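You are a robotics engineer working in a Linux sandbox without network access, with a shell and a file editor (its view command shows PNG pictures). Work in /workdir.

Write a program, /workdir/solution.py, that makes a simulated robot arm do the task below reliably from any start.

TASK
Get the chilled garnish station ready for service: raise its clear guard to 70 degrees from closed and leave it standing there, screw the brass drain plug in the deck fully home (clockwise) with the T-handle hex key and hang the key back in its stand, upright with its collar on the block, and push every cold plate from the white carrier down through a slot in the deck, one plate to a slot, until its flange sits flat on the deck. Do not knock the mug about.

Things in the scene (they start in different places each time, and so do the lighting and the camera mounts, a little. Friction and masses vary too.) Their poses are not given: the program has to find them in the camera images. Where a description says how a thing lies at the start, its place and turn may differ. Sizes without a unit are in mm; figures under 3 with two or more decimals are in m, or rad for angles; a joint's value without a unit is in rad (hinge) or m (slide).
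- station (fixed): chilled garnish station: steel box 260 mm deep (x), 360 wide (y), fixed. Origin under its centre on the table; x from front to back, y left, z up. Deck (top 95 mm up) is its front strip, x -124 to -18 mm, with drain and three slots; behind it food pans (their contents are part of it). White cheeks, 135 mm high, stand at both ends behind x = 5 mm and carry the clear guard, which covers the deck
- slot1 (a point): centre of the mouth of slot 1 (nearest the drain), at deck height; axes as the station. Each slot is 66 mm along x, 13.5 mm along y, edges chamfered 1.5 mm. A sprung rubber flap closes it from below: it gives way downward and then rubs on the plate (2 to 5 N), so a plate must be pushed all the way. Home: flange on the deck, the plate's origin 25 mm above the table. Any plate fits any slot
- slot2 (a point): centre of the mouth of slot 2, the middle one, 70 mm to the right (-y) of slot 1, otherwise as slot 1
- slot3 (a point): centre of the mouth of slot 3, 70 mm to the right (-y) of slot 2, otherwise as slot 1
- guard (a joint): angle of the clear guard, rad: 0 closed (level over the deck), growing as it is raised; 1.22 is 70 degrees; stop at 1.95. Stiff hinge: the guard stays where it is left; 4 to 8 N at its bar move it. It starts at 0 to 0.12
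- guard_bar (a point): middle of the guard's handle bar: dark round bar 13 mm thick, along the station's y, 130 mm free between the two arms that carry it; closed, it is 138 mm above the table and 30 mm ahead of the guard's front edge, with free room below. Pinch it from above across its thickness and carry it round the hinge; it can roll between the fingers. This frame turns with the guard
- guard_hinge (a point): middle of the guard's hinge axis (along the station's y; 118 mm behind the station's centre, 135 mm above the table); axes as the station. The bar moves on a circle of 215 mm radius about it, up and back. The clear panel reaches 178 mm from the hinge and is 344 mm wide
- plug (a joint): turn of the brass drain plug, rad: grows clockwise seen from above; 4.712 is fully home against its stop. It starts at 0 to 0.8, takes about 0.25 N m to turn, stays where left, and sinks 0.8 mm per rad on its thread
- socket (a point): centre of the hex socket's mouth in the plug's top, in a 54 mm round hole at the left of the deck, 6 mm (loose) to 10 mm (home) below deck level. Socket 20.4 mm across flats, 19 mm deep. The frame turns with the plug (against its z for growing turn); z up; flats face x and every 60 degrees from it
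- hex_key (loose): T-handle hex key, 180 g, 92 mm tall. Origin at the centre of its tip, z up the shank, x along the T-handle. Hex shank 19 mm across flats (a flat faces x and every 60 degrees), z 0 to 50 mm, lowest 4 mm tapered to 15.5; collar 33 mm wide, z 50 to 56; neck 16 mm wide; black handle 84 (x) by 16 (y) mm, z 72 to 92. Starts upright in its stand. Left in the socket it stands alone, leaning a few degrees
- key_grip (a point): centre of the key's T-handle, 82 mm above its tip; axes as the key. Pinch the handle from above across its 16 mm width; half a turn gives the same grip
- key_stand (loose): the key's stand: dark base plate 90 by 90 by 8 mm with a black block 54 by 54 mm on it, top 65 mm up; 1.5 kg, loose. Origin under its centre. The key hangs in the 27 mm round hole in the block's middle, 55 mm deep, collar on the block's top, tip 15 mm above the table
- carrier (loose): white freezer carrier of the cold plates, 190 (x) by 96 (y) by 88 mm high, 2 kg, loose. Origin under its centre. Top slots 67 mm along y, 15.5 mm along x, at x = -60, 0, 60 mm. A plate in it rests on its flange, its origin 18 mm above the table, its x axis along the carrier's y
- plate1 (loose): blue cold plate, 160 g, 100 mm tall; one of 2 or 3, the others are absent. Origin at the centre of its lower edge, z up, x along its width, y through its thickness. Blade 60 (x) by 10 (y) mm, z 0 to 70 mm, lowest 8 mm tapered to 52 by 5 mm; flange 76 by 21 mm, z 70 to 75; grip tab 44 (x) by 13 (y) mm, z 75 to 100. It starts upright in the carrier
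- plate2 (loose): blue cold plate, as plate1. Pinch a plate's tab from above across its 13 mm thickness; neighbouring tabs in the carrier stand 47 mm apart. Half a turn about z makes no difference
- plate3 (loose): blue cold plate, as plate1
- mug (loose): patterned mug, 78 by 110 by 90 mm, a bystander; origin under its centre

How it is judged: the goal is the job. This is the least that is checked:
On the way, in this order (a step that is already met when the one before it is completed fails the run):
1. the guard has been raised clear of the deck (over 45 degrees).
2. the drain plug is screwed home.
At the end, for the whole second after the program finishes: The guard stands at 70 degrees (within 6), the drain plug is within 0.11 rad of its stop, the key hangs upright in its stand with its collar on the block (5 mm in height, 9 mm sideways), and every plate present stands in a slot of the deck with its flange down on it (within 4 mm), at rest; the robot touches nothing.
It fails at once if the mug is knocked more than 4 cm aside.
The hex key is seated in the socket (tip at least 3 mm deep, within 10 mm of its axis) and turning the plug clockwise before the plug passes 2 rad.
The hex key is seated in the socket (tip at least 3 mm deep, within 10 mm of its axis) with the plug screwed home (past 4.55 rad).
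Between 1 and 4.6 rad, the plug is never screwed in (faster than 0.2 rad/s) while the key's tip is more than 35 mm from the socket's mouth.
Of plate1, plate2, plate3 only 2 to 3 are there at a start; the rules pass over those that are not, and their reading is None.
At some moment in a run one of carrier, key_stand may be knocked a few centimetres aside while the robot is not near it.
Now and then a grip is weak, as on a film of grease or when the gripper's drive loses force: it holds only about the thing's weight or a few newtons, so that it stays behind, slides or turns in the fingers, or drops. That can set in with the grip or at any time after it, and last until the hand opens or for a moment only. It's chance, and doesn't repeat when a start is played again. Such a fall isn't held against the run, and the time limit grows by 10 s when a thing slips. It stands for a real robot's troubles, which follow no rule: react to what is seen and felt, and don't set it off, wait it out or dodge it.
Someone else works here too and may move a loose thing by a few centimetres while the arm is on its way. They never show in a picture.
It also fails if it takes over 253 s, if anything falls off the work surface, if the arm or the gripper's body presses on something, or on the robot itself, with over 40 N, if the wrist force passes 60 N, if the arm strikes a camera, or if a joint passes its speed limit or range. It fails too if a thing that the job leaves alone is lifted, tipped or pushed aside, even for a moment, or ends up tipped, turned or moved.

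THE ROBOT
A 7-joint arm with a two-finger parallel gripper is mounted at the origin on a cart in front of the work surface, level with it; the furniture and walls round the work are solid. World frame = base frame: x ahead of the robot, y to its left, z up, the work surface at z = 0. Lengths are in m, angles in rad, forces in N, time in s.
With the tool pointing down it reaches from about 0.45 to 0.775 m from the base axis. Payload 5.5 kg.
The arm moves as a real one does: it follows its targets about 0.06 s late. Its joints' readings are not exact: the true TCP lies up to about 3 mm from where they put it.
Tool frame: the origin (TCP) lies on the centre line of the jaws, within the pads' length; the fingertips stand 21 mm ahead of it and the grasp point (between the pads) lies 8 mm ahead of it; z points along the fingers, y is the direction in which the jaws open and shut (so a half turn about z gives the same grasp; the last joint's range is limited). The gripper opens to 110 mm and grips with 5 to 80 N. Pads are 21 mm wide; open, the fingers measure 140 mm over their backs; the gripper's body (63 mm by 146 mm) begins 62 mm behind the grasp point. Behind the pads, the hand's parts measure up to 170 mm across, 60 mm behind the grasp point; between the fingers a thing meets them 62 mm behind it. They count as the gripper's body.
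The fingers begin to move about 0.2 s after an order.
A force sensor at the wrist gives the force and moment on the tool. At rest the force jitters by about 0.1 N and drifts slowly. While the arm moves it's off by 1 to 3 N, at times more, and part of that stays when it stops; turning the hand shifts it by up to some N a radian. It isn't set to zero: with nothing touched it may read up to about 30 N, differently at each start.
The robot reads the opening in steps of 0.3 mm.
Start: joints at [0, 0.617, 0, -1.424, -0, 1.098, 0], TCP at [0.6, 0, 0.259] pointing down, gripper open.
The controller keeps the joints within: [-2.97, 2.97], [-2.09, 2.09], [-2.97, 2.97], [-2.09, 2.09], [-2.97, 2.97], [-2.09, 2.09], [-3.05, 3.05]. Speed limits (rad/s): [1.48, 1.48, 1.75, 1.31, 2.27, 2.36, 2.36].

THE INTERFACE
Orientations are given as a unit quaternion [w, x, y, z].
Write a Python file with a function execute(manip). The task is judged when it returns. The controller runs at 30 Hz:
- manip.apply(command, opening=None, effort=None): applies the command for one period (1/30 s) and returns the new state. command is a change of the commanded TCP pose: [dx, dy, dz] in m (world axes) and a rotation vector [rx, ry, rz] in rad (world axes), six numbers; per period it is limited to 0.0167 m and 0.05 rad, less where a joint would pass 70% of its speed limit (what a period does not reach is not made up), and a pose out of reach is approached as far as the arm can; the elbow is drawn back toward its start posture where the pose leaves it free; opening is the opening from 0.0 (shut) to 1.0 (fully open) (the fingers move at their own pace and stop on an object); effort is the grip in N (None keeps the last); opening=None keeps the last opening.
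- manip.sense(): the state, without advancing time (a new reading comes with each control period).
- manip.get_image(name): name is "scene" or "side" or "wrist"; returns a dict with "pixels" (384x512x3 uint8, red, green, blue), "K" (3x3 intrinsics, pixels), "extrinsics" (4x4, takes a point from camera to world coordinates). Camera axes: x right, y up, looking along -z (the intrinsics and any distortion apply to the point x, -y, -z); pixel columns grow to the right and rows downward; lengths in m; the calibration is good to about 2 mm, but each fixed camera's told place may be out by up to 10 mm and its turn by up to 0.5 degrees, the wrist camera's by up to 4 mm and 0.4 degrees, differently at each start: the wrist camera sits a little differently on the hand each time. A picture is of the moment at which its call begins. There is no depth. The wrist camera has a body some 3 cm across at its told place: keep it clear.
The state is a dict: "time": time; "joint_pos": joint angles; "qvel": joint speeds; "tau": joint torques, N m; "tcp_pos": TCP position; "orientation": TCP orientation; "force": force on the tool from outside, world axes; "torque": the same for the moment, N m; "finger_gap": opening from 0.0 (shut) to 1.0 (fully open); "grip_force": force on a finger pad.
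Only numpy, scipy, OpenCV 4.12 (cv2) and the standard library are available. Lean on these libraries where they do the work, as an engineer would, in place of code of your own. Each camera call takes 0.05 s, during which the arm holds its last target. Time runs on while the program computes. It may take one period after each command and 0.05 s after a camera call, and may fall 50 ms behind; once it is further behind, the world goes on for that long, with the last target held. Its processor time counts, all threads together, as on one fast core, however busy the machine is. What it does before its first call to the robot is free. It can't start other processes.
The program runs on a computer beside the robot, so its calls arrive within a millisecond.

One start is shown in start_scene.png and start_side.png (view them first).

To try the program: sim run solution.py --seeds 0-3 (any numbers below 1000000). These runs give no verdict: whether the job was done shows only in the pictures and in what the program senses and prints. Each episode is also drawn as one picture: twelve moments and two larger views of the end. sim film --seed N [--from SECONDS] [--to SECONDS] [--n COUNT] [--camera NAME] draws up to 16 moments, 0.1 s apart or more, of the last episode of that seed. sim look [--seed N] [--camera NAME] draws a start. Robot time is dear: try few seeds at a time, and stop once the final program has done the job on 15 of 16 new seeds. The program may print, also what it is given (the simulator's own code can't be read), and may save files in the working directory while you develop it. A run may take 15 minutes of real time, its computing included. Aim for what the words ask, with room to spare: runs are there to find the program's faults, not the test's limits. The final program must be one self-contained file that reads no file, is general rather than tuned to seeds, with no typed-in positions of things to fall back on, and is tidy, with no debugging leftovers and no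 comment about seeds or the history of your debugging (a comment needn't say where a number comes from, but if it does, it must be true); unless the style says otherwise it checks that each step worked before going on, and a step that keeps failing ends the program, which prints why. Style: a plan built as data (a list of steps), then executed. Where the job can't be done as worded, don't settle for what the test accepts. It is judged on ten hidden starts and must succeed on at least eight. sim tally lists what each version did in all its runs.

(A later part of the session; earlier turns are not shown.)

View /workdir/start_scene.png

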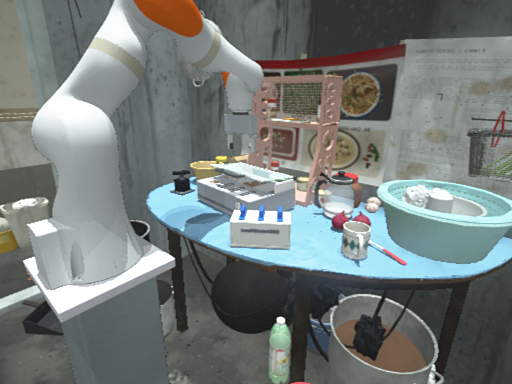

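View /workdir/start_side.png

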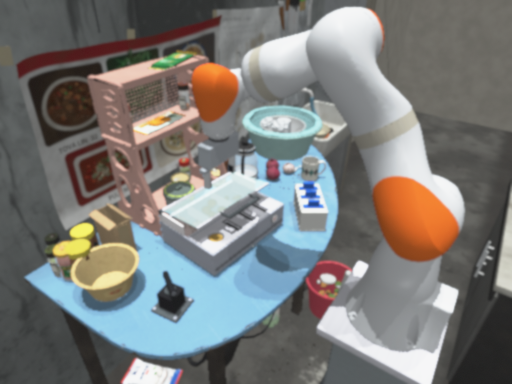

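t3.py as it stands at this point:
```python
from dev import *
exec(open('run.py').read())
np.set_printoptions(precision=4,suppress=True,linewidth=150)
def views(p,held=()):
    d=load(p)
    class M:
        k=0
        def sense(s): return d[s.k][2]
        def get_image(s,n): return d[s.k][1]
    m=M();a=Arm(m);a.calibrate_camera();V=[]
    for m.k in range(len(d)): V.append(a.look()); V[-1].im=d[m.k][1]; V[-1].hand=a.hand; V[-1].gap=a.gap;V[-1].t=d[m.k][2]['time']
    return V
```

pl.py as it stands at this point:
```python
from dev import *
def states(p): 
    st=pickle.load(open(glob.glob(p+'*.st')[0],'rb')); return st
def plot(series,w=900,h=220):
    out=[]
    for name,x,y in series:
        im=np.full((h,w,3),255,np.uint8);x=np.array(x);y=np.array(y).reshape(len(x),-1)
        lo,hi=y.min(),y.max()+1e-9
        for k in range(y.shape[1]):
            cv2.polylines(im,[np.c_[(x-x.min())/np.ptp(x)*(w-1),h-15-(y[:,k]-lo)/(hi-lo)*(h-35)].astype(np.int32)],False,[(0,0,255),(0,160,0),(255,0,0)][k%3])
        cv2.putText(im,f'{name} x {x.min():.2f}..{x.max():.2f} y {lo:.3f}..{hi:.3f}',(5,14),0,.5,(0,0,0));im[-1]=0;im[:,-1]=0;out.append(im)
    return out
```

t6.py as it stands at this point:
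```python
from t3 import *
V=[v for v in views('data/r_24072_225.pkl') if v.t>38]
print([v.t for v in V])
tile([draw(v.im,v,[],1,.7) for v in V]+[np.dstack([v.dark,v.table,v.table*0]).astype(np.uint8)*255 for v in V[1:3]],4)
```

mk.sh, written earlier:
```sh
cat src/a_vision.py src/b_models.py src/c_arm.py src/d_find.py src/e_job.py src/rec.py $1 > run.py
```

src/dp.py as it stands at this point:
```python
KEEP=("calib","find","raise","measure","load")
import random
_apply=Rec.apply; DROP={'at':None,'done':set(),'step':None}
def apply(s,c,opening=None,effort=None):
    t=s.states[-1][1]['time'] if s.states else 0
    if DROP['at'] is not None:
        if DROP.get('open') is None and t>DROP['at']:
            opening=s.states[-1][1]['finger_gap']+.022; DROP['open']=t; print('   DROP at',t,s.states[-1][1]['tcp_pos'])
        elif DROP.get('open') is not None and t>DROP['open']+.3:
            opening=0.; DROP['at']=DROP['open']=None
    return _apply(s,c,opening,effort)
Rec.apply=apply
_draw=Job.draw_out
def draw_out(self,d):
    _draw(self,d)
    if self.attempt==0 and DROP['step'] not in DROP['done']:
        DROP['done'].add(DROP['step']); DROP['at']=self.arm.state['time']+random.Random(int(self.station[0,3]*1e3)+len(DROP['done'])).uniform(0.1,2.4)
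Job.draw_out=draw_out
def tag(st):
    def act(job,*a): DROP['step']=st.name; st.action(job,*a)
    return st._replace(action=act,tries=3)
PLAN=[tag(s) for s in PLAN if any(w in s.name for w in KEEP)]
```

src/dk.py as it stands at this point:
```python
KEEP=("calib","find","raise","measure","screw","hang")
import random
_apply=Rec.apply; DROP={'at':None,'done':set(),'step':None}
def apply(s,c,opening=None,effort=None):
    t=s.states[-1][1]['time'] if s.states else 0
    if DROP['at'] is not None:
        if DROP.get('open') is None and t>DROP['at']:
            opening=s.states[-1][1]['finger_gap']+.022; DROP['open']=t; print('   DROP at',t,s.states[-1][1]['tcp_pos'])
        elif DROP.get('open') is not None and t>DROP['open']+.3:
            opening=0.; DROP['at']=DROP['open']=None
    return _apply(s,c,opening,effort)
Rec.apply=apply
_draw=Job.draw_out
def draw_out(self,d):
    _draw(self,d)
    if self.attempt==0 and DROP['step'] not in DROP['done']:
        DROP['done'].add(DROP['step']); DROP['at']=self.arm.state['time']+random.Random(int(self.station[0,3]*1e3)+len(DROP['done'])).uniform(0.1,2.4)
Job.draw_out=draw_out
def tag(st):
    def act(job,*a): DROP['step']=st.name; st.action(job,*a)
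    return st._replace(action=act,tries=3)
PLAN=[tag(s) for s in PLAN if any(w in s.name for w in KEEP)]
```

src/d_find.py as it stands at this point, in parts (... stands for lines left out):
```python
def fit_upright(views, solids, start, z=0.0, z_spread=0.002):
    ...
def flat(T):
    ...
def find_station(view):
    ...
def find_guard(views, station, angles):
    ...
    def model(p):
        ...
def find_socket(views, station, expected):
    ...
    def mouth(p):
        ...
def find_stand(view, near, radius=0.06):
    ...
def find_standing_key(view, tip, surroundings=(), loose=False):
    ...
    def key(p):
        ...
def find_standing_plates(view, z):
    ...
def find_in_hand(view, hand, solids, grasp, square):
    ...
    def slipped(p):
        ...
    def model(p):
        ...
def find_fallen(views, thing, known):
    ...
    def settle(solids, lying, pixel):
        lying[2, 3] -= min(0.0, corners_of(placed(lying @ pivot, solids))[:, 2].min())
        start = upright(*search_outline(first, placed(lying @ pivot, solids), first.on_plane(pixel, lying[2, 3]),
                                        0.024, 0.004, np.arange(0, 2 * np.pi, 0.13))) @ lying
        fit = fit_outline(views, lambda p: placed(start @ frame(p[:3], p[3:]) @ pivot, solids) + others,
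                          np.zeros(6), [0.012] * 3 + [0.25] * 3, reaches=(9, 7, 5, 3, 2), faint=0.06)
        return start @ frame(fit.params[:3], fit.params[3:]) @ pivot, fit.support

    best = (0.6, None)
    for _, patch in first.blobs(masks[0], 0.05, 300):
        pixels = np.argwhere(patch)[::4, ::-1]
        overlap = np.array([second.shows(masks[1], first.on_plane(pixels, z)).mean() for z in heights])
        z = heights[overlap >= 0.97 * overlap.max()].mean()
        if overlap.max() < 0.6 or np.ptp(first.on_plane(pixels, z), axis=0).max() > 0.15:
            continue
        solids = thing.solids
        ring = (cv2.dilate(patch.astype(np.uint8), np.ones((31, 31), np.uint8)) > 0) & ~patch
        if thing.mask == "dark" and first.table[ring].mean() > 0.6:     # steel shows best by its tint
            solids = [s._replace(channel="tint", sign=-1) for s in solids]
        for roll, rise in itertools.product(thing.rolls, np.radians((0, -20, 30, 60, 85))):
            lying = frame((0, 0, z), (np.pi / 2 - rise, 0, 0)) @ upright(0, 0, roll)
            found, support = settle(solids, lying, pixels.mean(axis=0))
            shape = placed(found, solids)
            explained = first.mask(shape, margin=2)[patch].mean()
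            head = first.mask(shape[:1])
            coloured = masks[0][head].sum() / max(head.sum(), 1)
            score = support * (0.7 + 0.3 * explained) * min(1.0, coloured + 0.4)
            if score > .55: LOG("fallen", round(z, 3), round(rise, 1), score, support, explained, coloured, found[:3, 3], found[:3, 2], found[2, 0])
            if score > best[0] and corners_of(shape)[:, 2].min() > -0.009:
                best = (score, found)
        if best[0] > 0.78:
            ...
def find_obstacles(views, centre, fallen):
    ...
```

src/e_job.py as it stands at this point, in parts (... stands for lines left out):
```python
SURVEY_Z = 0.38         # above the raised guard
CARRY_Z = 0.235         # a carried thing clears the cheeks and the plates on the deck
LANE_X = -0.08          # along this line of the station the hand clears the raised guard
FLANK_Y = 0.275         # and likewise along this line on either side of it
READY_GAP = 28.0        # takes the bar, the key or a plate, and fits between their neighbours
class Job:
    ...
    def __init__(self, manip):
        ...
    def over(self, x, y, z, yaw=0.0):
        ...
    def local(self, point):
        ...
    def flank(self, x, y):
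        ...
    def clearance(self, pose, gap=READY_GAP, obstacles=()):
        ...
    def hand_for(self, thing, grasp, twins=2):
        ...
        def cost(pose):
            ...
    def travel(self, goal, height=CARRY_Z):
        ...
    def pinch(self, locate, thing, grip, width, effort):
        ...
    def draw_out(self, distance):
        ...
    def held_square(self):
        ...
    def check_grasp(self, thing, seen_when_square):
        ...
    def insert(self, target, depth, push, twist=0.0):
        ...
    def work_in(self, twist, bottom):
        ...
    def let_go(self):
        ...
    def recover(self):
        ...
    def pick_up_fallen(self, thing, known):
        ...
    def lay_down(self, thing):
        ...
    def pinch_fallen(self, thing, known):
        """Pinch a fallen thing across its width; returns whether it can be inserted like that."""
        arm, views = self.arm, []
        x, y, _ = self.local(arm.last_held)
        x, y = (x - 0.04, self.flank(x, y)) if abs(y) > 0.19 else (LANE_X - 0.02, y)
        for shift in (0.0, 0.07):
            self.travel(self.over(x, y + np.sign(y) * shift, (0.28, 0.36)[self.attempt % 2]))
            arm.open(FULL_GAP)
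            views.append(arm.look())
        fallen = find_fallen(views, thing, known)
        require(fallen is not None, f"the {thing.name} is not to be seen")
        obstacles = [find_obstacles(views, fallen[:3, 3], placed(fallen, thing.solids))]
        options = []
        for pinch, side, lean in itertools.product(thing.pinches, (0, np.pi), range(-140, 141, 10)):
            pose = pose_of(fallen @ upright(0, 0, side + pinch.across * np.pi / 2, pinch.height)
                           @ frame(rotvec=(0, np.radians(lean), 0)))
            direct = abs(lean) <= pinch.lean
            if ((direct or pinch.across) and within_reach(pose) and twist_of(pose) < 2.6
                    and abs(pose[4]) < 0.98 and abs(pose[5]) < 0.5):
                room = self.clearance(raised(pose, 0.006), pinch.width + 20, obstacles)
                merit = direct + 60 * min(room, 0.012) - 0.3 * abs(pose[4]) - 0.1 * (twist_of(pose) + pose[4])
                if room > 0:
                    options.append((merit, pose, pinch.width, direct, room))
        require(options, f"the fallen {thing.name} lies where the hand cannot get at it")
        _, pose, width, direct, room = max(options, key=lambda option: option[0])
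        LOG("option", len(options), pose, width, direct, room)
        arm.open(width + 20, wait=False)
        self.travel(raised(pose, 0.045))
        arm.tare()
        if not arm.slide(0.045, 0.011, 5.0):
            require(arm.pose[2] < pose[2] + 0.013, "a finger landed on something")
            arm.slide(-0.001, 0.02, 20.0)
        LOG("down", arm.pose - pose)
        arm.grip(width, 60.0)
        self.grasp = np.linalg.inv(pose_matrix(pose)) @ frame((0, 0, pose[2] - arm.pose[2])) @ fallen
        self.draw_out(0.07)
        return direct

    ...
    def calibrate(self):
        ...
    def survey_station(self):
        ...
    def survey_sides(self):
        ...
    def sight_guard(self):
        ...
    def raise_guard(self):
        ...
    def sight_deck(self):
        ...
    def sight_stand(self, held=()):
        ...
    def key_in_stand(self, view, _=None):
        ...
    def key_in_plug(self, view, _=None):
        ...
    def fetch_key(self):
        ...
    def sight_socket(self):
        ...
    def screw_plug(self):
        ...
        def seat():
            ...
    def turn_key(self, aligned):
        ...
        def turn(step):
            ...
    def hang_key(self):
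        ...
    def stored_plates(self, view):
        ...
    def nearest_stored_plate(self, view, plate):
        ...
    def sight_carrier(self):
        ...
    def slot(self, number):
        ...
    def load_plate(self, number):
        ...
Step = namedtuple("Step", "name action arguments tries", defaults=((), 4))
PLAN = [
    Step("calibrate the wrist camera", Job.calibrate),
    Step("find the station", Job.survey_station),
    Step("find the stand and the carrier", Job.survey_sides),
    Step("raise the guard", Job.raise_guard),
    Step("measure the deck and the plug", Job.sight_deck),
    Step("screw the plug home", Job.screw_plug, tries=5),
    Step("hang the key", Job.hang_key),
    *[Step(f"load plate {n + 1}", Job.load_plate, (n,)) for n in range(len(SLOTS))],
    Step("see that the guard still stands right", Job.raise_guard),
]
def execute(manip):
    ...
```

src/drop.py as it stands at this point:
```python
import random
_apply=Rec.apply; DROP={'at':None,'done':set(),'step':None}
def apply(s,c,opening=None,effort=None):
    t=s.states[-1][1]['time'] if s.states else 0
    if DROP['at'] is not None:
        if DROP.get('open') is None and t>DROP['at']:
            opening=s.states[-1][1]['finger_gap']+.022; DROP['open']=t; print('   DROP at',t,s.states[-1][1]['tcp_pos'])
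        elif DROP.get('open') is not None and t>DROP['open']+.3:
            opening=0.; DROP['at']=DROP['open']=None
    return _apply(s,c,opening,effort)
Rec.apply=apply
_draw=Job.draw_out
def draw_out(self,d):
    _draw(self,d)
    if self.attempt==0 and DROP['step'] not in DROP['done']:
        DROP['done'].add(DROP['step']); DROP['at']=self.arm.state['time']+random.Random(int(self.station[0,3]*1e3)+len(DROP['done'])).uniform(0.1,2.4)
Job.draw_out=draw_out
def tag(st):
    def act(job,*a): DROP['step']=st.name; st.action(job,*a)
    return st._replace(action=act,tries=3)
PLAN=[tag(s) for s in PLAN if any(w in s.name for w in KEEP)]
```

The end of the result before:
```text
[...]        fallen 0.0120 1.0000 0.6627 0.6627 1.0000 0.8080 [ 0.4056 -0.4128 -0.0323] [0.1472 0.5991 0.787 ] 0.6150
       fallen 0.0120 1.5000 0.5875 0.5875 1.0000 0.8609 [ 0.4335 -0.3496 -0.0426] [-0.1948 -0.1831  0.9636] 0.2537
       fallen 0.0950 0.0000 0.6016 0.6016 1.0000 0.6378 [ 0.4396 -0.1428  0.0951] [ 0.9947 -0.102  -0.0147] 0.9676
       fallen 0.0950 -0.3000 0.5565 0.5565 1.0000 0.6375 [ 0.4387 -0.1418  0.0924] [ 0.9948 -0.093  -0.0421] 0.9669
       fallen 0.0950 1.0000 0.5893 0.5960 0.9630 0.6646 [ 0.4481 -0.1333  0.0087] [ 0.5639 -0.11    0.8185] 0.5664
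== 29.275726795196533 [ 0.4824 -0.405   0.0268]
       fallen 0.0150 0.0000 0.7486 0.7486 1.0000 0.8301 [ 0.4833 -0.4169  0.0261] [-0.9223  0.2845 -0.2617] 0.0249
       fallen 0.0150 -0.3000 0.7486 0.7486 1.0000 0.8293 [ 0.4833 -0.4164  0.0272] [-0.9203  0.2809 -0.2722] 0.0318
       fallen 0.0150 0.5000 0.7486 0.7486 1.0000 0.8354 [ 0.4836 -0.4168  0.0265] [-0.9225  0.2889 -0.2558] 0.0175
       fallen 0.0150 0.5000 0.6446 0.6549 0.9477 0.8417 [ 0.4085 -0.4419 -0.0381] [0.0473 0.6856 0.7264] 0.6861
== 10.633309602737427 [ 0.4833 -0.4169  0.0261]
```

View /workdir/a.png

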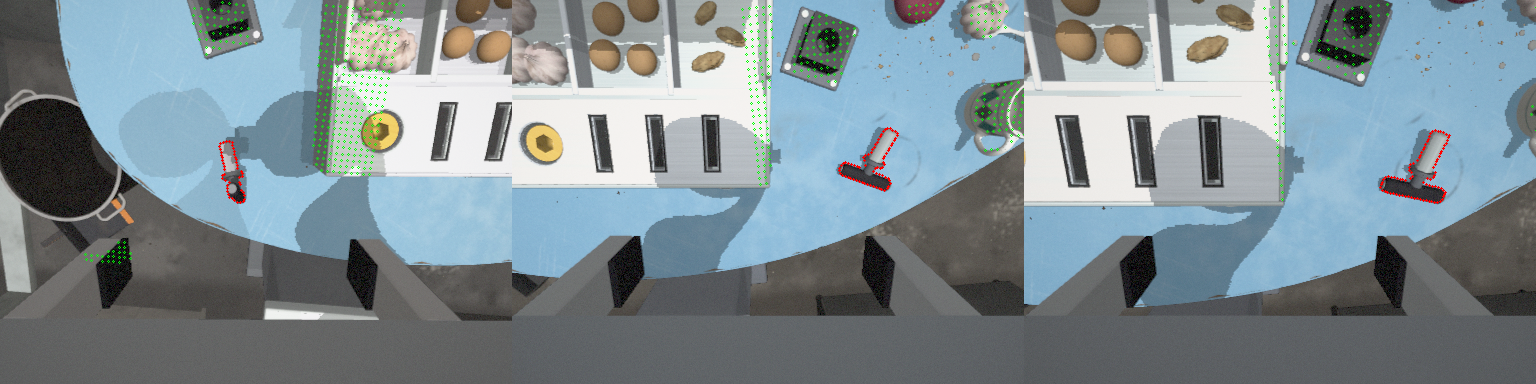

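```bash
cd /workdir; sed -i 's/if best\[0\] > 0.78:/if best[0] > 0.72:/' src/d_find.py; sed -i 's/abs(pose\[4\]) < 0.98 and/-0.98 < pose[4] < 0.8 and/' src/e_job.py; sed -i 's/if self.attempt==0 and DROP/if DROP/' src/drop.py
(echo 'KEEP=("calib","find","raise","measure","load")'; cat src/drop.py) > src/dp.py; (echo 'KEEP=("calib","find","raise","measure","screw","hang")'; cat src/drop.py) > src/dk.py
sh mk.sh src/dp.py; cp run.py run_dp.py; sh mk.sh src/dk.py; cp run.py run_dk.py; sh mk.sh
sim run run_dk.py --seeds 10,12,4 > log_dk.txt 2>&1; sim run run_dp.py --seeds 3,9 > log_dp.txt 2>&1;   grep -hvE "^ +(plate|stand|key|station|deck|guard|fallen|socket|pinch) |done: (ca|fi|ra|me)" log_dk.txt log_dp.txt | cut -c1-170
```

```text
seed 10: ran (53.33 s, 3.95 s of it while the program computed)
  peaks (forces smoothed over 0.04 s; joint_speed as a share of its limit): {'wrist_N': 10.36, 'joint_speed': 0.65}; upsets: ['carrier knocked at 15.1 s']
  printed:
    data/r_32061_53782
       DROP at 36.7167 [ 0.4796 -0.297   0.243 ]
      37.3 s  failed to screw the plug home: the grip gave way
      43.5 s  failed to screw the plug home: the fallen key lies where the hand cannot get at it
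      50.6 s  failed to screw the plug home: the fallen key lies where the hand cannot get at it
    Giving up: could not screw the plug home in 3 tries.
seed 12: ran (133.78 s, 7.3 s of it while the program computed)
  peaks (forces smoothed over 0.04 s; joint_speed as a share of its limit): {'wrist_N': 15.78, 'joint_speed': 0.61}; upsets: ['carrier knocked at 14.1 s']
  printed:
    data/r_24072_60232
       DROP at 37.0583 [ 0.4733 -0.2921  0.243 ]
      37.7 s  failed to screw the plug home: the grip gave way
      43.4 s  failed to screw the plug home: the fallen key lies where the hand cannot get at it
           option 5 [ 0.4117 -0.3731  0.0047 -0.4104  0.0815 -0.0145] 84.0000 False 0.0210
           down [-0.      0.      0.0107  0.      0.     -0.    ]
           option 19 [ 0.5021 -0.0301  0.1067 -1.6842 -0.8943  0.0072] 84.0000 True 0.0088
           down [-0.      0.      0.0048 -0.      0.      0.    ]
           hang [ 0.0545 -0.2565  0.0961] 0.0598
           in hand Fit([-0.0003 -0.0001 -0.0044  0.006  -0.0209  0.0054] 0.97 [0.98 0.86 1.   0.98])
           insert (0, 0) True -0.0078 [-0.2881  0.0523 -0.3286 -0.0096 -0.0024 -0.0064] [-0.     0.    -0.013  0.     0.     0.   ]
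           inserted [-1.3066 -1.6987 10.2369  1.562  -0.0254  0.1499] [-0.      0.      0.0005  0.      0.      0.    ] 83.3213 59.9806
           in hand Fit([ 0.0001 -0.0014  0.0004] 0.97 [0.96 0.97 0.   1.  ])
           insert (0, 0) True -0.0077 [-0.1128 -0.1468 -0.2948 -0.0057 -0.0012 -0.0011] [ 0.     0.    -0.013  0.     0.     0.   ]
           inserted [-1.138  -0.6994 13.3096 -0.1401  0.404  -0.01  ] [ 0.      0.     -0.0014  0.      0.      0.    ] 15.8310 50.0001
           stop 4.7838 [ 2.8235  2.3785 -0.9872  0.4268 -0.9556 -1.1918] 15.8310 [ 0.3999  0.6393 -0.3655 -1.7565  0.3016  0.8009  1.8175]
     121.2 s  done: screw the plug home
           hang [ 0.0544 -0.2519  0.097 ] 0.0185
           in hand Fit([ 0.0002 -0.0007  0.0142] 0.91 [1.   0.92 0.   0.67])
           insert (0, 0) True -0.0077 [ 0.4302 -0.2666 -0.3251 -0.0062  0.0028 -0.0017] [ 0.     0.    -0.013  0.     0.     0.   ]
           inserted [-1.6565  1.1186 11.7769  0.2122  0.4743 -0.007 ] [ 0.      0.     -0.0009  0.      0.      0.    ] 15.8310 50.0002
     132.3 s  done: hang the key
seed 4: stopped at 68.52 s: the force at the wrist passed 60 N (68.52 s, 3.4 s of it while the program computed)
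  peaks (forces smoothed over 0.04 s; joint_speed as a share of its limit): {'wrist_N': 60.82, 'joint_speed': 0.7}
  printed:
    data/r_1216_2198
       DROP at 33.975 [ 0.6275 -0.3302  0.222 ]
      34.6 s  failed to screw the plug home: the grip gave way
           option 13 [ 0.4566 -0.3808  0.005   0.1702 -0.0729 -0.0095] 84.0000 False 0.0270
           down [ 0.      0.      0.0102  0.      0.     -0.    ]
           option 19 [ 0.5302 -0.0161  0.1091 -1.7432 -0.863   0.0736] 84.0000 True 0.0133
           down [-0.0004  0.      0.      0.      0.      0.    ]
seed 4 drawn, picture: /workdir/pics/film_33_4.png
seed 10 drawn, picture: /workdir/pics/film_33_10.png
seed 12 drawn, picture: /workdir/pics/film_33_12.png
3 run
seed 3: ran (46.85 s, 2.0 s of it while the program computed)
  peaks (forces smoothed over 0.04 s; joint_speed as a share of its limit): {'wrist_N': 10.44, 'joint_speed': 0.62}; upsets: ['key_stand knocked at 31.0 s']
  printed:
    data/r_87_118
       DROP at 34.0667 [0.5303 0.368  0.2024]
      34.6 s  failed to load plate 1: the grip gave way
      39.3 s  failed to load plate 1: the fallen plate lies where the hand cannot get at it
      44.8 s  failed to load plate 1: the plate is not to be seen
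    Giving up: could not load plate 1 in 3 tries.
seed 9: ran (153.69 s, 1.97 s of it while the program computed)
  peaks (forces smoothed over 0.04 s; joint_speed as a share of its limit): {'wrist_N': 23.98, 'joint_speed': 0.59}; upsets: ['key_stand knocked at 36.5 s']
  printed:
    data/r_6098_8371
           in hand Fit([-0.0002  0.0014 -0.0208] 1.00 [1. 1.])
       DROP at 36.0833 [ 0.5086 -0.0779  0.2371]
           insert (0, 0) True -0.0076 [ 0.2376 -1.5151  0.7196 -0.4445 -0.0581 -0.0061] [ 0.     0.    -0.013  0.     0.     0.   ]
           inserted [-7.4645 -1.2468 29.1419 -0.3372  1.4899 -0.0082] [ 0.     -0.      0.0115  0.      0.      0.    ] 12.4982 45.0012
      42.4 s  failed to load plate 1: it stopped before it was right in
           in hand Fit([ 0.0017 -0.0071  0.0399] 0.93 [0.   0.93])
           insert (0, 0) True -0.0076 [-0.032  -0.8812  3.7817 -0.251  -0.0106  0.0088] [ 0.     0.    -0.013  0.     0.    -0.   ]
           inserted [ 1.9946 -1.2501 15.8119 -0.3538 -0.004  -0.0294] [ 0.     -0.      0.0052  0.      0.     -0.    ] 12.4982 44.9924
      50.5 s  failed to load plate 1: it stopped before it was right in
           in hand Fit([-0.0017 -0.0033 -0.0553] 0.96 [0.   0.98])
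           insert (0, 0) True -0.0076 [-0.9185  0.0561  4.0004  0.014   0.1519 -0.0062] [ 0.     0.    -0.013  0.    -0.    -0.   ]
           inserted [-5.4881 -1.9588 20.3457 -0.4501  0.7913  0.0138] [-0.     -0.      0.0013  0.     -0.     -0.    ] 12.4982 44.9955
           loaded Fit([ 0.5089 -0.079   0.0823  0.0255] 1.00 [0. 1.]) [-0.0718 -0.1062  0.0255]
      60.7 s  done: load plate 1
       DROP at 69.825 [ 0.503  -0.0132  0.2416]
           in hand Fit([-0.0017 -0.0027  0.0458] 0.08 [0.   0.08])
           in hand again Fit([ 0.0047 -0.0184 -0.0697] 0.52 [0.   0.55])
      70.4 s  failed to load plate 2: the grip gave way
           option 40 [ 0.509  -0.0841  0.1352  1.6548 -0.3793  0.0004] 44.0000 True 0.0087
           down [0. 0. 0. 0. 0. 0.]
           in hand Fit([ 0.0006  0.0001  0.001  -0.009  -0.0148 -0.0017] 0.93 [1.   0.58 1.  ])
           insert (0, 0) False -0.0037 [ -0.654  -11.0972  13.7362   0.1436   0.2691   0.2936] [ 0.     -0.0003 -0.0085  0.     -0.      0.    ]
           insert (3.5, 0) False -0.0004 [-0.5855 -1.0507 21.0484  2.2502  0.6091  0.1066] [ 0.     -0.     -0.0054  0.     -0.      0.    ]
           insert (-3.5, 0) False -0.0015 [ -0.1594 -11.6104  14.2004  -0.0255   0.3063   0.2527] [ 0.     -0.0003 -0.0062  0.     -0.      0.    ]
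           insert (0, 3.5) False -0.0037 [  0.1403 -11.0169  13.9867   0.237    0.2283   0.2629] [-0.     -0.0003 -0.0085  0.     -0.      0.    ]
           insert (0, -3.5) False -0.0037 [ -0.6148 -10.0574  13.5399   0.2711   0.2162   0.229 ] [ 0.     -0.0002 -0.0085  0.     -0.      0.    ]
           insert (8, 0) False -0.0003 [ 0.16   -1.1286 16.9874  1.8031  0.4607  0.0209] [ 0.      0.     -0.0053  0.     -0.      0.    ]
           insert (-8, 0) False 0.0008 [-0.0192 -8.229  13.7404  0.542   0.2524  0.1694] [ 0.     -0.0002 -0.004   0.     -0.      0.    ]
     102.1 s  failed to load plate 2: the opening was not found
           option 38 [ 0.4951  0.0545  0.1091 -1.4266  0.004   0.0153] 60.0000 False 0.0133
           down [ 0. -0.  0.  0.  0.  0.]
           option 38 [0.4919 0.0578 0.1102 1.6719 0.0067 0.0405] 60.0000 False 0.0130
           down [0. 0. 0. 0. 0. 0.]
     152.3 s  failed to load plate 2: the plate is not to be seen
    Giving up: could not load plate 2 in 3 tries.
seed 3 drawn, picture: /workdir/pics/film_35_3.png
seed 9 drawn, picture: /workdir/pics/film_35_9.png
2 run
```

```bash
cd /workdir; cat > t6.py <<'E'
from t3 import *
from pl import states
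ims=[]
for p,t0 in(('data/r_32061_53782',40),('data/r_1216_2198',50),('data/r_87_118',37)):
    V=[v for v in views(p+'.pkl') if v.t>t0][:2]
    ims+=[draw(v.im,v,[],2,.7,crop=(90,0,420,300)) for v in V]
tile(ims,3)
st=states('data/r_1216_2198');np.set_printoptions(precision=1,suppress=True)
for c,s in st[-40::2]: print(round(s['time'],2),s['tcp_pos']*1e3,s['force']-st[0][1]['force'],round(s['finger_gap']*110,1),round(s['grip_force'],1))
E
python3 t6.py; grep -E "fallen 0|seed" log_dk.txt log_dp.txt | cut -c1-160 | head -40
```

View /workdir/a.png

```text
67.2 [530.7 -10.  124.3] [ 0.9  3.  -1.6] 103.9 0.0
67.27 [530.6 -10.  123.5] [ 0.9  3.  -1.6] 103.9 0.0
67.33 [530.7 -10.  122.8] [ 1.   3.1 -1.8] 103.9 0.0
67.4 [530.7 -10.  122.1] [ 1.   3.1 -2.1] 103.9 0.0
67.47 [530.7 -10.  121.3] [ 0.8  3.5 -2.1] 103.9 0.0
67.53 [530.7 -10.  120.6] [ 0.8  3.3 -1.7] 103.9 0.0
67.6 [530.7 -10.  119.9] [ 0.7  3.1 -1.4] 103.9 0.0
67.67 [530.6 -10.  119.1] [ 1.1  2.8 -1.3] 103.9 0.0
67.73 [530.6 -10.1 118.4] [0.2 3.3 0.3] 103.9 1.0
67.8 [530.4 -10.1 117.7] [-3.1  4.1  2.2] 104.2 2.0
67.87 [530.3 -10.2 117.1] [-3.9  3.9  3. ] 104.2 2.4
67.93 [530.2 -10.2 116.3] [-4.2  3.9  3.1] 104.2 2.6
68.0 [530.1 -10.2 115.6] [-3.4  3.8  2.3] 104.2 2.2
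68.07 [530.1 -10.1 114.9] [-2.4  3.8  1.6] 104.2 1.8
68.13 [530.  -10.1 114.4] [-2.5  3.6  1.1] 104.2 1.6
68.2 [530.  -10.1 114.4] [-2.9  3.7  1.8] 104.2 1.9
68.27 [530.  -10.1 114.4] [-2.9  4.   2. ] 104.2 1.9
68.33 [529.2 -10.1 114.3] [-19.7   9.6   2.8] 101.4 10.2
68.4 [529.1 -10.1 114.2] [-18.8   9.4   3. ] 101.1 10.1
68.47 [529.1 -10.1 114.2] [-18.9   9.3   3.1] 101.1 10.1
log_dk.txt:seed 10: ran (53.33 s, 3.95 s of it while the program computed)
log_dk.txt:           fallen 0.0130 0.0000 0.7434 0.7434 1.0000 0.8280 [ 0.5018 -0.3003  0.0263] [ 0.9262 -0.2827 -0.2494] 0.0116
log_dk.txt:           fallen 0.0130 -0.3000 0.7483 0.7483 1.0000 0.8243 [ 0.5019 -0.3003  0.0267] [ 0.924  -0.2822 -0.2579] 0.0071
log_dk.txt:           fallen 0.0130 0.5000 0.7963 0.7963 1.0000 0.7809 [ 0.5009 -0.3005  0.0036] [ 0.9353 -0.2726  0.2256] -0.0312
log_dk.txt:           fallen 0.0130 1.0000 0.9114 0.9114 1.0000 0.8015 [ 0.4999 -0.2998  0.0229] [ 0.9561 -0.281  -0.0826] 0.0764
log_dk.txt:           fallen 0.0130 1.5000 0.7228 0.7228 1.0000 0.8814 [ 0.5605 -0.3074 -0.0531] [ 0.209  -0.1734  0.9624] 0.1095
log_dk.txt:           fallen 0.0130 0.0000 0.6379 0.7547 0.4840 0.7736 [ 0.5006 -0.3007  0.0173] [ 0.9626 -0.2655  0.0544] 0.9966
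log_dk.txt:           fallen 0.0130 -0.3000 0.5949 0.7383 0.3523 0.7585 [ 0.5007 -0.3006  0.0175] [ 0.9618 -0.2675  0.0588] 0.9732
log_dk.txt:           fallen 0.0130 0.5000 0.5532 0.5532 1.0000 0.7552 [ 0.5685 -0.3626 -0.0134] [0.1778 0.7461 0.6417] 0.7651
log_dk.txt:           fallen 0.0130 1.0000 0.7629 0.7629 1.0000 0.8583 [ 0.5517 -0.3354 -0.0519] [0.3196 0.1727 0.9317] 0.2728
log_dk.txt:           fallen 0.0130 1.5000 0.7975 0.7975 1.0000 0.8775 [ 0.5666 -0.3265 -0.0557] [0.1373 0.0615 0.9886] -0.1005
log_dk.txt:           fallen 0.0100 0.0000 0.7128 0.7128 1.0000 0.8387 [ 0.5021 -0.3005  0.0268] [ 0.9242 -0.2853 -0.2537] 0.0123
log_dk.txt:           fallen 0.0100 -0.3000 0.7234 0.7234 1.0000 0.8374 [ 0.5022 -0.3005  0.0272] [ 0.9227 -0.2853 -0.2593] 0.0106
log_dk.txt:           fallen 0.0100 0.5000 0.7128 0.7128 1.0000 0.8361 [ 0.5018 -0.3005  0.0267] [ 0.9273 -0.2851 -0.2425] 0.0162
log_dk.txt:           fallen 0.0100 1.0000 0.7031 0.7031 1.0000 0.8129 [ 0.4997 -0.3005  0.0197] [ 0.9597 -0.2754 -0.0562] -0.0549
log_dk.txt:           fallen 0.0100 1.5000 0.7232 0.7232 1.0000 0.8961 [ 0.5642 -0.3113 -0.0592] [ 0.1654 -0.14    0.9762] 0.0877
log_dk.txt:           fallen 0.0100 0.0000 0.5679 0.6454 0.5996 0.8205 [ 0.5004 -0.3015  0.0124] [ 0.9598 -0.2567  0.1131] 0.9781
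log_dk.txt:           fallen 0.0100 0.5000 0.5583 0.7054 0.3050 0.6495 [ 0.5018 -0.3014  0.0157] [ 0.9497 -0.2523  0.1858] 0.9586
log_dk.txt:           fallen 0.0100 1.0000 0.7097 0.7097 1.0000 0.8693 [ 0.5499 -0.3377 -0.0548] [0.3438 0.198  0.9179] 0.3090
log_dk.txt:seed 12: ran (133.78 s, 7.3 s of it while the program computed)
log_dk.txt:           fallen 0.0080 0.0000 0.7877 0.7877 1.0000 0.8019 [ 0.4841 -0.4037  0.0271] [-0.8822  0.3765 -0.2827] 0.0297
log_dk.txt:           fallen 0.0080 -0.3000 0.7778 0.7778 1.0000 0.7757 [ 0.484  -0.4035  0.0277] [-0.8814  0.371  -0.2924] 0.0354
log_dk.txt:           fallen 0.0080 0.5000 0.7310 0.7310 1.0000 0.7817 [ 0.4851 -0.4055  0.0233] [-0.8927  0.4318 -0.1291] -0.0456
log_dk.txt:           fallen 0.0080 0.0000 0.6354 0.6587 0.8822 0.8208 [ 0.4835 -0.4088  0.0127] [-0.8576  0.505   0.0979] 0.9765
log_dk.txt:           fallen 0.0080 -0.3000 0.6354 0.6357 0.9983 0.7994 [ 0.4828 -0.4096  0.0094] [-0.848   0.5115  0.1387] 0.8837
log_dk.txt:           fallen 0.0080 0.5000 0.6951 0.6962 0.9949 0.8406 [ 0.405  -0.4159 -0.0407] [0.1333 0.6055 0.7846] 0.6179
log_dk.txt:           fallen 0.0080 1.0000 0.6632 0.6632 1.0000 0.8000 [ 0.4134 -0.4178 -0.028 ] [0.0621 0.6567 0.7516] 0.6513
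log_dk.txt:           fallen 0.0080 1.5000 0.6191 0.6216 0.9865 0.8502 [ 0.415  -0.3527 -0.0459] [ 0.0312 -0.1651  0.9858] 0.1369
log_dk.txt:           fallen 0.0100 0.0000 0.7514 0.7514 1.0000 0.8337 [ 0.4844 -0.4043  0.0264] [-0.8863  0.3802 -0.2643] 0.0145
log_dk.txt:           fallen 0.0100 -0.3000 0.7443 0.7443 1.0000 0.8291 [ 0.4844 -0.404   0.0268] [-0.8856  0.3777 -0.2703] 0.0181
log_dk.txt:           fallen 0.0100 0.5000 0.7500 0.7500 1.0000 0.8296 [ 0.4847 -0.4045  0.0261] [-0.8876  0.3875 -0.2488] 0.0001
log_dk.txt:           fallen 0.0100 -0.3000 0.5807 0.5843 0.9793 0.8152 [ 0.4824 -0.4106  0.0099] [-0.8363  0.5309  0.1367] 0.9348
log_dk.txt:           fallen 0.0100 0.5000 0.6339 0.6339 1.0000 0.8661 [ 0.4093 -0.4213 -0.0462] [0.0667 0.6553 0.7524] 0.6514
log_dk.txt:           fallen 0.0100 1.0000 0.6087 0.6087 1.0000 0.8106 [ 0.4101 -0.42   -0.0325] [0.0958 0.6712 0.735 ] 0.6744
log_dk.txt:           fallen 0.1020 0.0000 0.8281 0.9124 0.6923 0.9779 [ 0.4932 -0.1102  0.1225] [ 0.1088  0.9766 -0.1853] -0.0292
log_dk.txt:           fallen 0.1020 -0.3000 0.8281 0.9124 0.6923 0.9784 [ 0.4933 -0.1102  0.1226] [ 0.1084  0.9763 -0.1874] -0.0282
log_dk.txt:           fallen 0.1020 0.5000 0.8373 0.9231 0.6903 0.9783 [ 0.4933 -0.11    0.1227] [ 0.1064  0.975  -0.1949] -0.0045
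log_dk.txt:           fallen 0.1020 1.0000 0.7259 0.8037 0.6774 0.9774 [ 0.4978 -0.076   0.041 ] [0.058  0.5603 0.8262] 0.0019
log_dk.txt:seed 4: stopped at 68.52 s: the force at the wrist passed 60 N (68.52 s, 3.4 s of it while the program computed)
log_dk.txt:           fallen 0.0080 0.0000 0.8551 0.8551 1.0000 0.8154 [ 0.535  -0.3672  0.0249] [-0.9566 -0.1642 -0.2408] 0.0034
```

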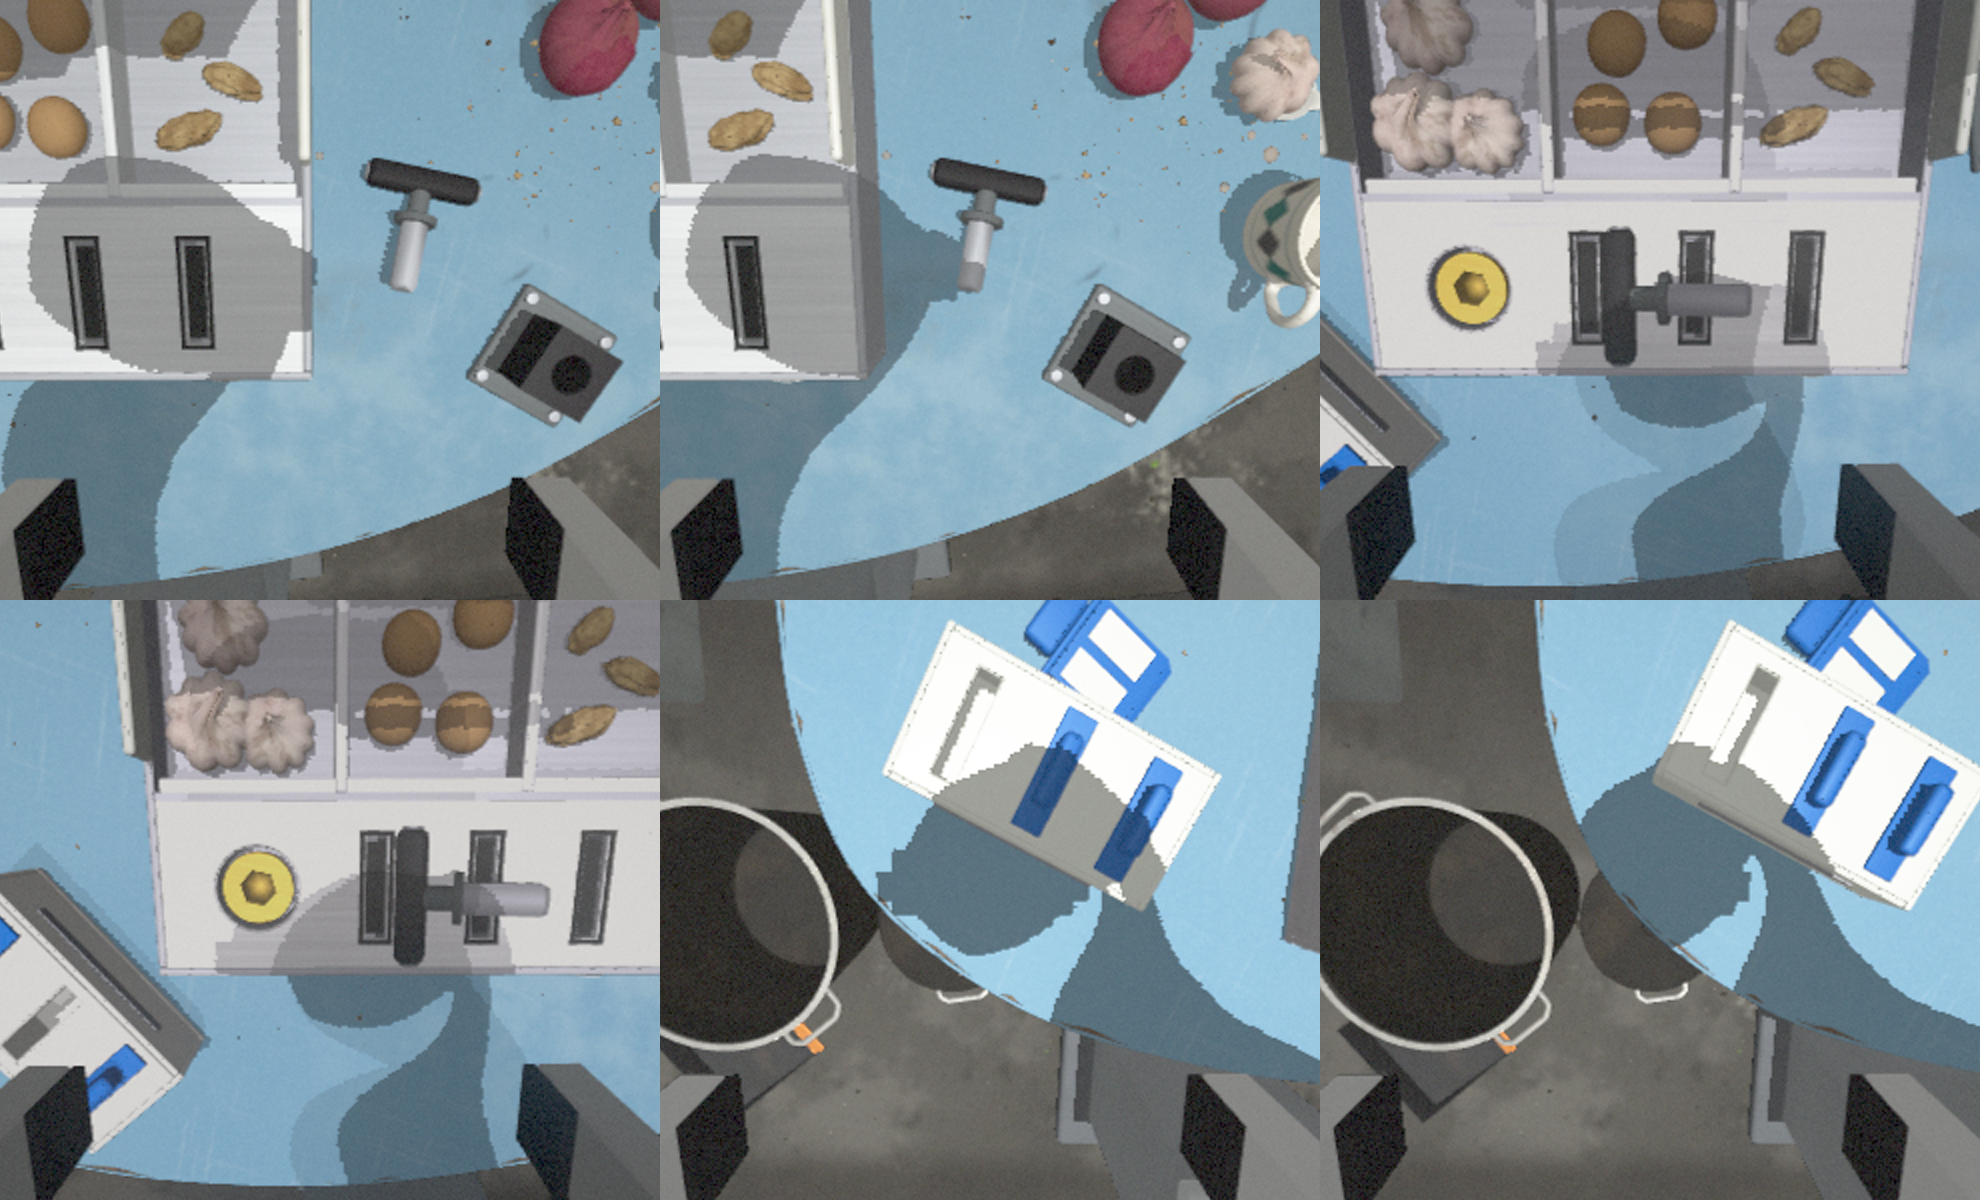

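```bash
cd /workdir; cat mk.sh ed.py; wc -l src/*; cat src/c_arm.py
```

```bash
cd /workdir; cat src/e_job.py
```

```bash
cd /workdir; cat src/d_find.py
```

```bash
cd /workdir; cat src/a_vision.py src/b_models.py src/rec.py src/drop.py
```

```text
cat src/a_vision.py src/b_models.py src/c_arm.py src/d_find.py src/e_job.py src/rec.py $1 > run.py
def sub(f,*pairs):
    s=open(f).read()
    for a,b in pairs:
        assert a in s,(f,a); s=s.replace(a,b)
    open(f,'w').write(s)
def cut(f,a,b,new):
    s=open(f).read();i=s.index(a);j=s.index(b,i) if b else len(s);open(f,'w').write(s[:i]+new+s[j:])
  270 src/a_vision.py
   92 src/b_models.py
  222 src/c_arm.py
  179 src/d_find.py
   22 src/dk.py
   22 src/dp.py
   21 src/drop.py
  544 src/e_job.py
   25 src/rec.py
   56 src/s2.py
 1453 total


# ---------------------------------------------------------------- the arm

PERIOD = 1 / 30
WRIST_RANGE = 3.0


class StepFailed(Exception):
    """A step did not have its effect; the text says why."""


def require(condition, otherwise):
    if not condition:
        raise StepFailed(otherwise)


def pose_matrix(pose):
    """A hand pose is (x, y, z, yaw, pitch, roll); its yaw is not wrapped."""
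    return frame(pose[:3], Rotation.from_euler("ZYX", pose[3:]).as_rotvec())


def pose_of(hand):
    """The pose of a hand frame, with the yaw that leaves the last joint nearest its middle."""
    pose = np.r_[hand[:3, 3], Rotation.from_matrix(hand[:3, :3]).as_euler("ZYX")]
    pose[3] = nearest_yaw(pose, pose[3], 2 * np.pi)
    return pose


def nearest_yaw(position, yaw, period, wrist=0.0):
    """Of the yaws a period apart, the one that puts the last joint nearest to `wrist`."""
    wanted = np.arctan2(position[1], position[0]) - wrist
    return wanted + wrap(yaw - wanted, period)


def twist_of(pose):
    """About how far the last joint is from its middle."""
    return abs(pose[3] - np.arctan2(pose[1], pose[0]))


def within_reach(pose):
    """Whether the elbow and the wrist's bend stay inside their ranges, with the elbow up."""
    hand, upper, fore = pose_matrix(pose), 0.42, 0.40
    reach = moved(hand, WRIST) - (0, 0, 0.36)
    span = np.linalg.norm(reach)
    if not 0.413 < span < 0.8:
        return False
    dip = np.arcsin(reach[2] / span) - np.arccos((fore ** 2 + span ** 2 - upper ** 2) / (2 * fore * span))
    forearm = np.r_[reach[:2] / np.linalg.norm(reach[:2]) * np.cos(dip), np.sin(dip)]
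    return hand[2, 2] > 0.55 and 0.15 < np.arccos(-forearm @ hand[:3, 2]) < 2.0


def level(position, yaw):
    return np.r_[position, yaw, 0.0, 0.0]


def raised(pose, dz):
    return pose + (0, 0, dz, 0, 0, 0)


def beyond(values, band):
    """The part of each value that lies outside a dead band."""
    return values - np.clip(values, -band, band)


class Arm:
    def __init__(self, manip):
        self.manip = manip
        self.state = manip.sense()
        self.pose = pose_of(self.hand)      # the commanded pose
        self.mount = None                   # the wrist camera in the hand frame
        self.held_width = None              # the gap to expect while something is gripped
        self.effort = 0.0
        self.weakened = False               # whether the present grip has ever been weak
        self.last_held = self.pose          # where the hand last had hold of something
        self.idle_readings = []
        self.turning_bias = np.zeros(3)     # the part of the force offset that turns with the hand
        self.zero = np.zeros(6)

    @property
    def hand(self):
        """The hand frame as measured."""
        w, x, y, z = self.state["orientation"]
        tool = frame(self.state["tcp_pos"], Rotation.from_quat([x, y, z, w]).as_rotvec())
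        return tool @ TOOL_TO_HAND

    @property
    def gap(self):
        return self.state["finger_gap"] * FULL_GAP

    @property
    def firm(self):
        return self.state["grip_force"] > 0.8 * self.effort

    @property
    def wrench(self):
        """Force and moment on the tool since the last tare."""
        force = self.state["force"] - self.hand[:3, :3] @ self.turning_bias
        return np.r_[force, self.state["torque"]] - self.zero

    def command(self, pose, **gripper):
        """One control period toward a pose. Fails as soon as a grip gives way."""
        old, new = (pose_matrix(p) @ np.linalg.inv(TOOL_TO_HAND) for p in (self.pose, pose))
        turn = cv2.Rodrigues(new[:3, :3] @ old[:3, :3].T)[0][:, 0]
        self.state = self.manip.apply(np.r_[new[:3, 3] - old[:3, 3], turn], **gripper)
        self.pose = np.array(pose, float)
        if self.held_width:
            self.last_held, self.weakened = self.pose, self.weakened or not self.firm
            if abs(self.gap - self.held_width) > 3.5:
                self.held_width = None
                raise StepFailed("the grip gave way")

    def wait(self, seconds):
        """Hold still and return the mean wrench."""
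        readings = []
        for _ in range(max(1, round(seconds / PERIOD))):
            self.command(self.pose)
            readings.append(self.wrench)
        return np.mean(readings, axis=0)

    def tare(self):
        self.zero = self.zero + self.wait(0.15)

    def open(self, gap, wait=True):
        self.held_width = None
        self.command(self.pose, opening=gap / FULL_GAP)
        for _ in range(45 if wait else 0):
            if abs(self.gap - gap) < 1.5:
                break
            self.wait(PERIOD)

    def grip(self, width, effort):
        """Close gently, so that the thing settles between the pads, then firmly. If the pads do
        not feel the force that was asked for, open a little and take hold again."""
        self.effort = effort
        for _ in range(4):
            self.command(self.pose, opening=0.0, effort=10.0)
            self.wait(0.4)
            self.command(self.pose, effort=effort)
            self.wait(0.35)
            require(abs(self.gap - width) < 3, f"the jaws closed to {self.gap:.1f} mm, not {width:.0f}")
            if self.firm:
                self.held_width, self.weakened = self.gap, False
                return
            print(f"          the grip is weak ({self.state['grip_force']:.0f} N): taking hold again")
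            self.open(width + 10)
        raise StepFailed("the grip stays weak")

    def move(self, *waypoints, speed=0.25, spin=1.0, limit=15.0):
        """Go through poses, cutting corners slightly. Fails if the force passes the limit."""
        before = self.wrench[:3]
        for _ in range(2):
            path = [self.pose]
            for goal in waypoints:
                change = goal - path[-1]
                seconds = max(np.linalg.norm(change[:3]) / speed, np.linalg.norm(change[3:]) / spin)
                path += list(np.linspace(path[-1], goal, int(seconds / PERIOD) + 2)[1:])
            window = np.hanning(13)[1:-1]
            path = np.array(path[:1] * 9 + path + path[-1:] * 10)
            path = np.column_stack([np.convolve(c, window / window.sum(), "valid") for c in path.T])
            for k, pose in enumerate(path):
                self.command(pose)
                force = np.linalg.norm(self.wrench[:3] - before)
                if force > limit and np.linalg.norm(self.wrench[:3]) > np.linalg.norm(before):
                    for earlier in path[max(k - 12, 0):max(k - 2, 1)][::-1]:
                        self.command(earlier)
                    raise StepFailed("the hand met something on its way")
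            self.wait(0.2)
            reached = pose_of(self.hand)
            reached[3] = self.pose[3] + wrap(reached[3] - self.pose[3])
            miss = np.abs(reached - self.pose)
            if miss[:3].max() < 1.5 * MM and miss[3:].max() < 0.01:
                break
            # The controller drops what a period does not reach: go on from where the hand is.
            self.pose, waypoints = reached, waypoints[-1:]

    def give(self, band=2.5):
        """A small sideways step that relieves the sideways force."""
        return np.r_[capped(beyond(self.wrench[:2], band) * 0.02 * MM, 0.4 * MM), 0, 0, 0, 0]

    def slide(self, distance, speed, limit, firmly=False):
        """Move down (or up, if negative), yielding sideways, until the distance is covered or
        the opposing force reaches the limit or, if `firmly`, the grip weakens. Returns whether
        it was covered."""
        way, goal, pace = -np.sign(distance), self.pose[2] - distance, 0.0
        while (left := way * (goal - self.pose[2])) > 1e-6:
            # A thing that may have slid down in the pads lands sooner than expected.
            unsure = way < 0 and self.held_width and self.weakened
            pace = min(pace + 0.02, speed, 0.012 if unsure else speed)
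            self.command(raised(self.pose, way * min(pace * PERIOD, left)) + self.give())
            if -way * self.wrench[2] > limit or (firmly and not self.firm):
                self.command(raised(self.pose, self.hand[2, 3] - self.pose[2]))
                return False
        return True

    def look(self, held=()):
        """A wrist picture; `held` are solids in the hand frame that block the view."""
        self.state = self.manip.sense()
        hand, blockers = self.hand, hand_solids(self.gap) + list(held)
        if self.held_width is None:
            self.learn_bias()
        return View(self.manip.get_image("wrist"), hand @ self.mount, placed(hand, blockers))

    def learn_bias(self):
        """Take the present reading as untouched, and split the offset into fixed and turning."""
        self.idle_readings.append((np.c_[np.eye(3), self.hand[:3, :3]], self.state["force"]))
        rows, forces = zip(*self.idle_readings)
        damping = np.c_[np.zeros((3, 3)), 0.15 * np.eye(3)]
        self.turning_bias = np.linalg.lstsq(
            np.vstack([*rows, damping]), np.r_[np.concatenate(forces), 0, 0, 0], rcond=None)[0][3:]
        self.zero = self.zero + self.wrench

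    def calibrate_camera(self):
        """Correct the wrist camera's told place from where it sees the open pads."""
        self.state = self.manip.sense()
        image = self.manip.get_image("wrist")
        told = np.linalg.inv(self.hand) @ np.array(image["extrinsics"])
        fit = fit_outline([View(image, told)], lambda p: placed(frame(p[:3], p[3:]), PADS),
                          np.zeros(6), [0.003] * 6, reaches=(16, 12, 8, 4, 2), faint=0.1)
        require(fit.support > 0.7, "the pads are not clear in the wrist picture")
        self.mount = np.linalg.inv(frame(fit.params[:3], fit.params[3:])) @ told
        self.learn_bias()
```

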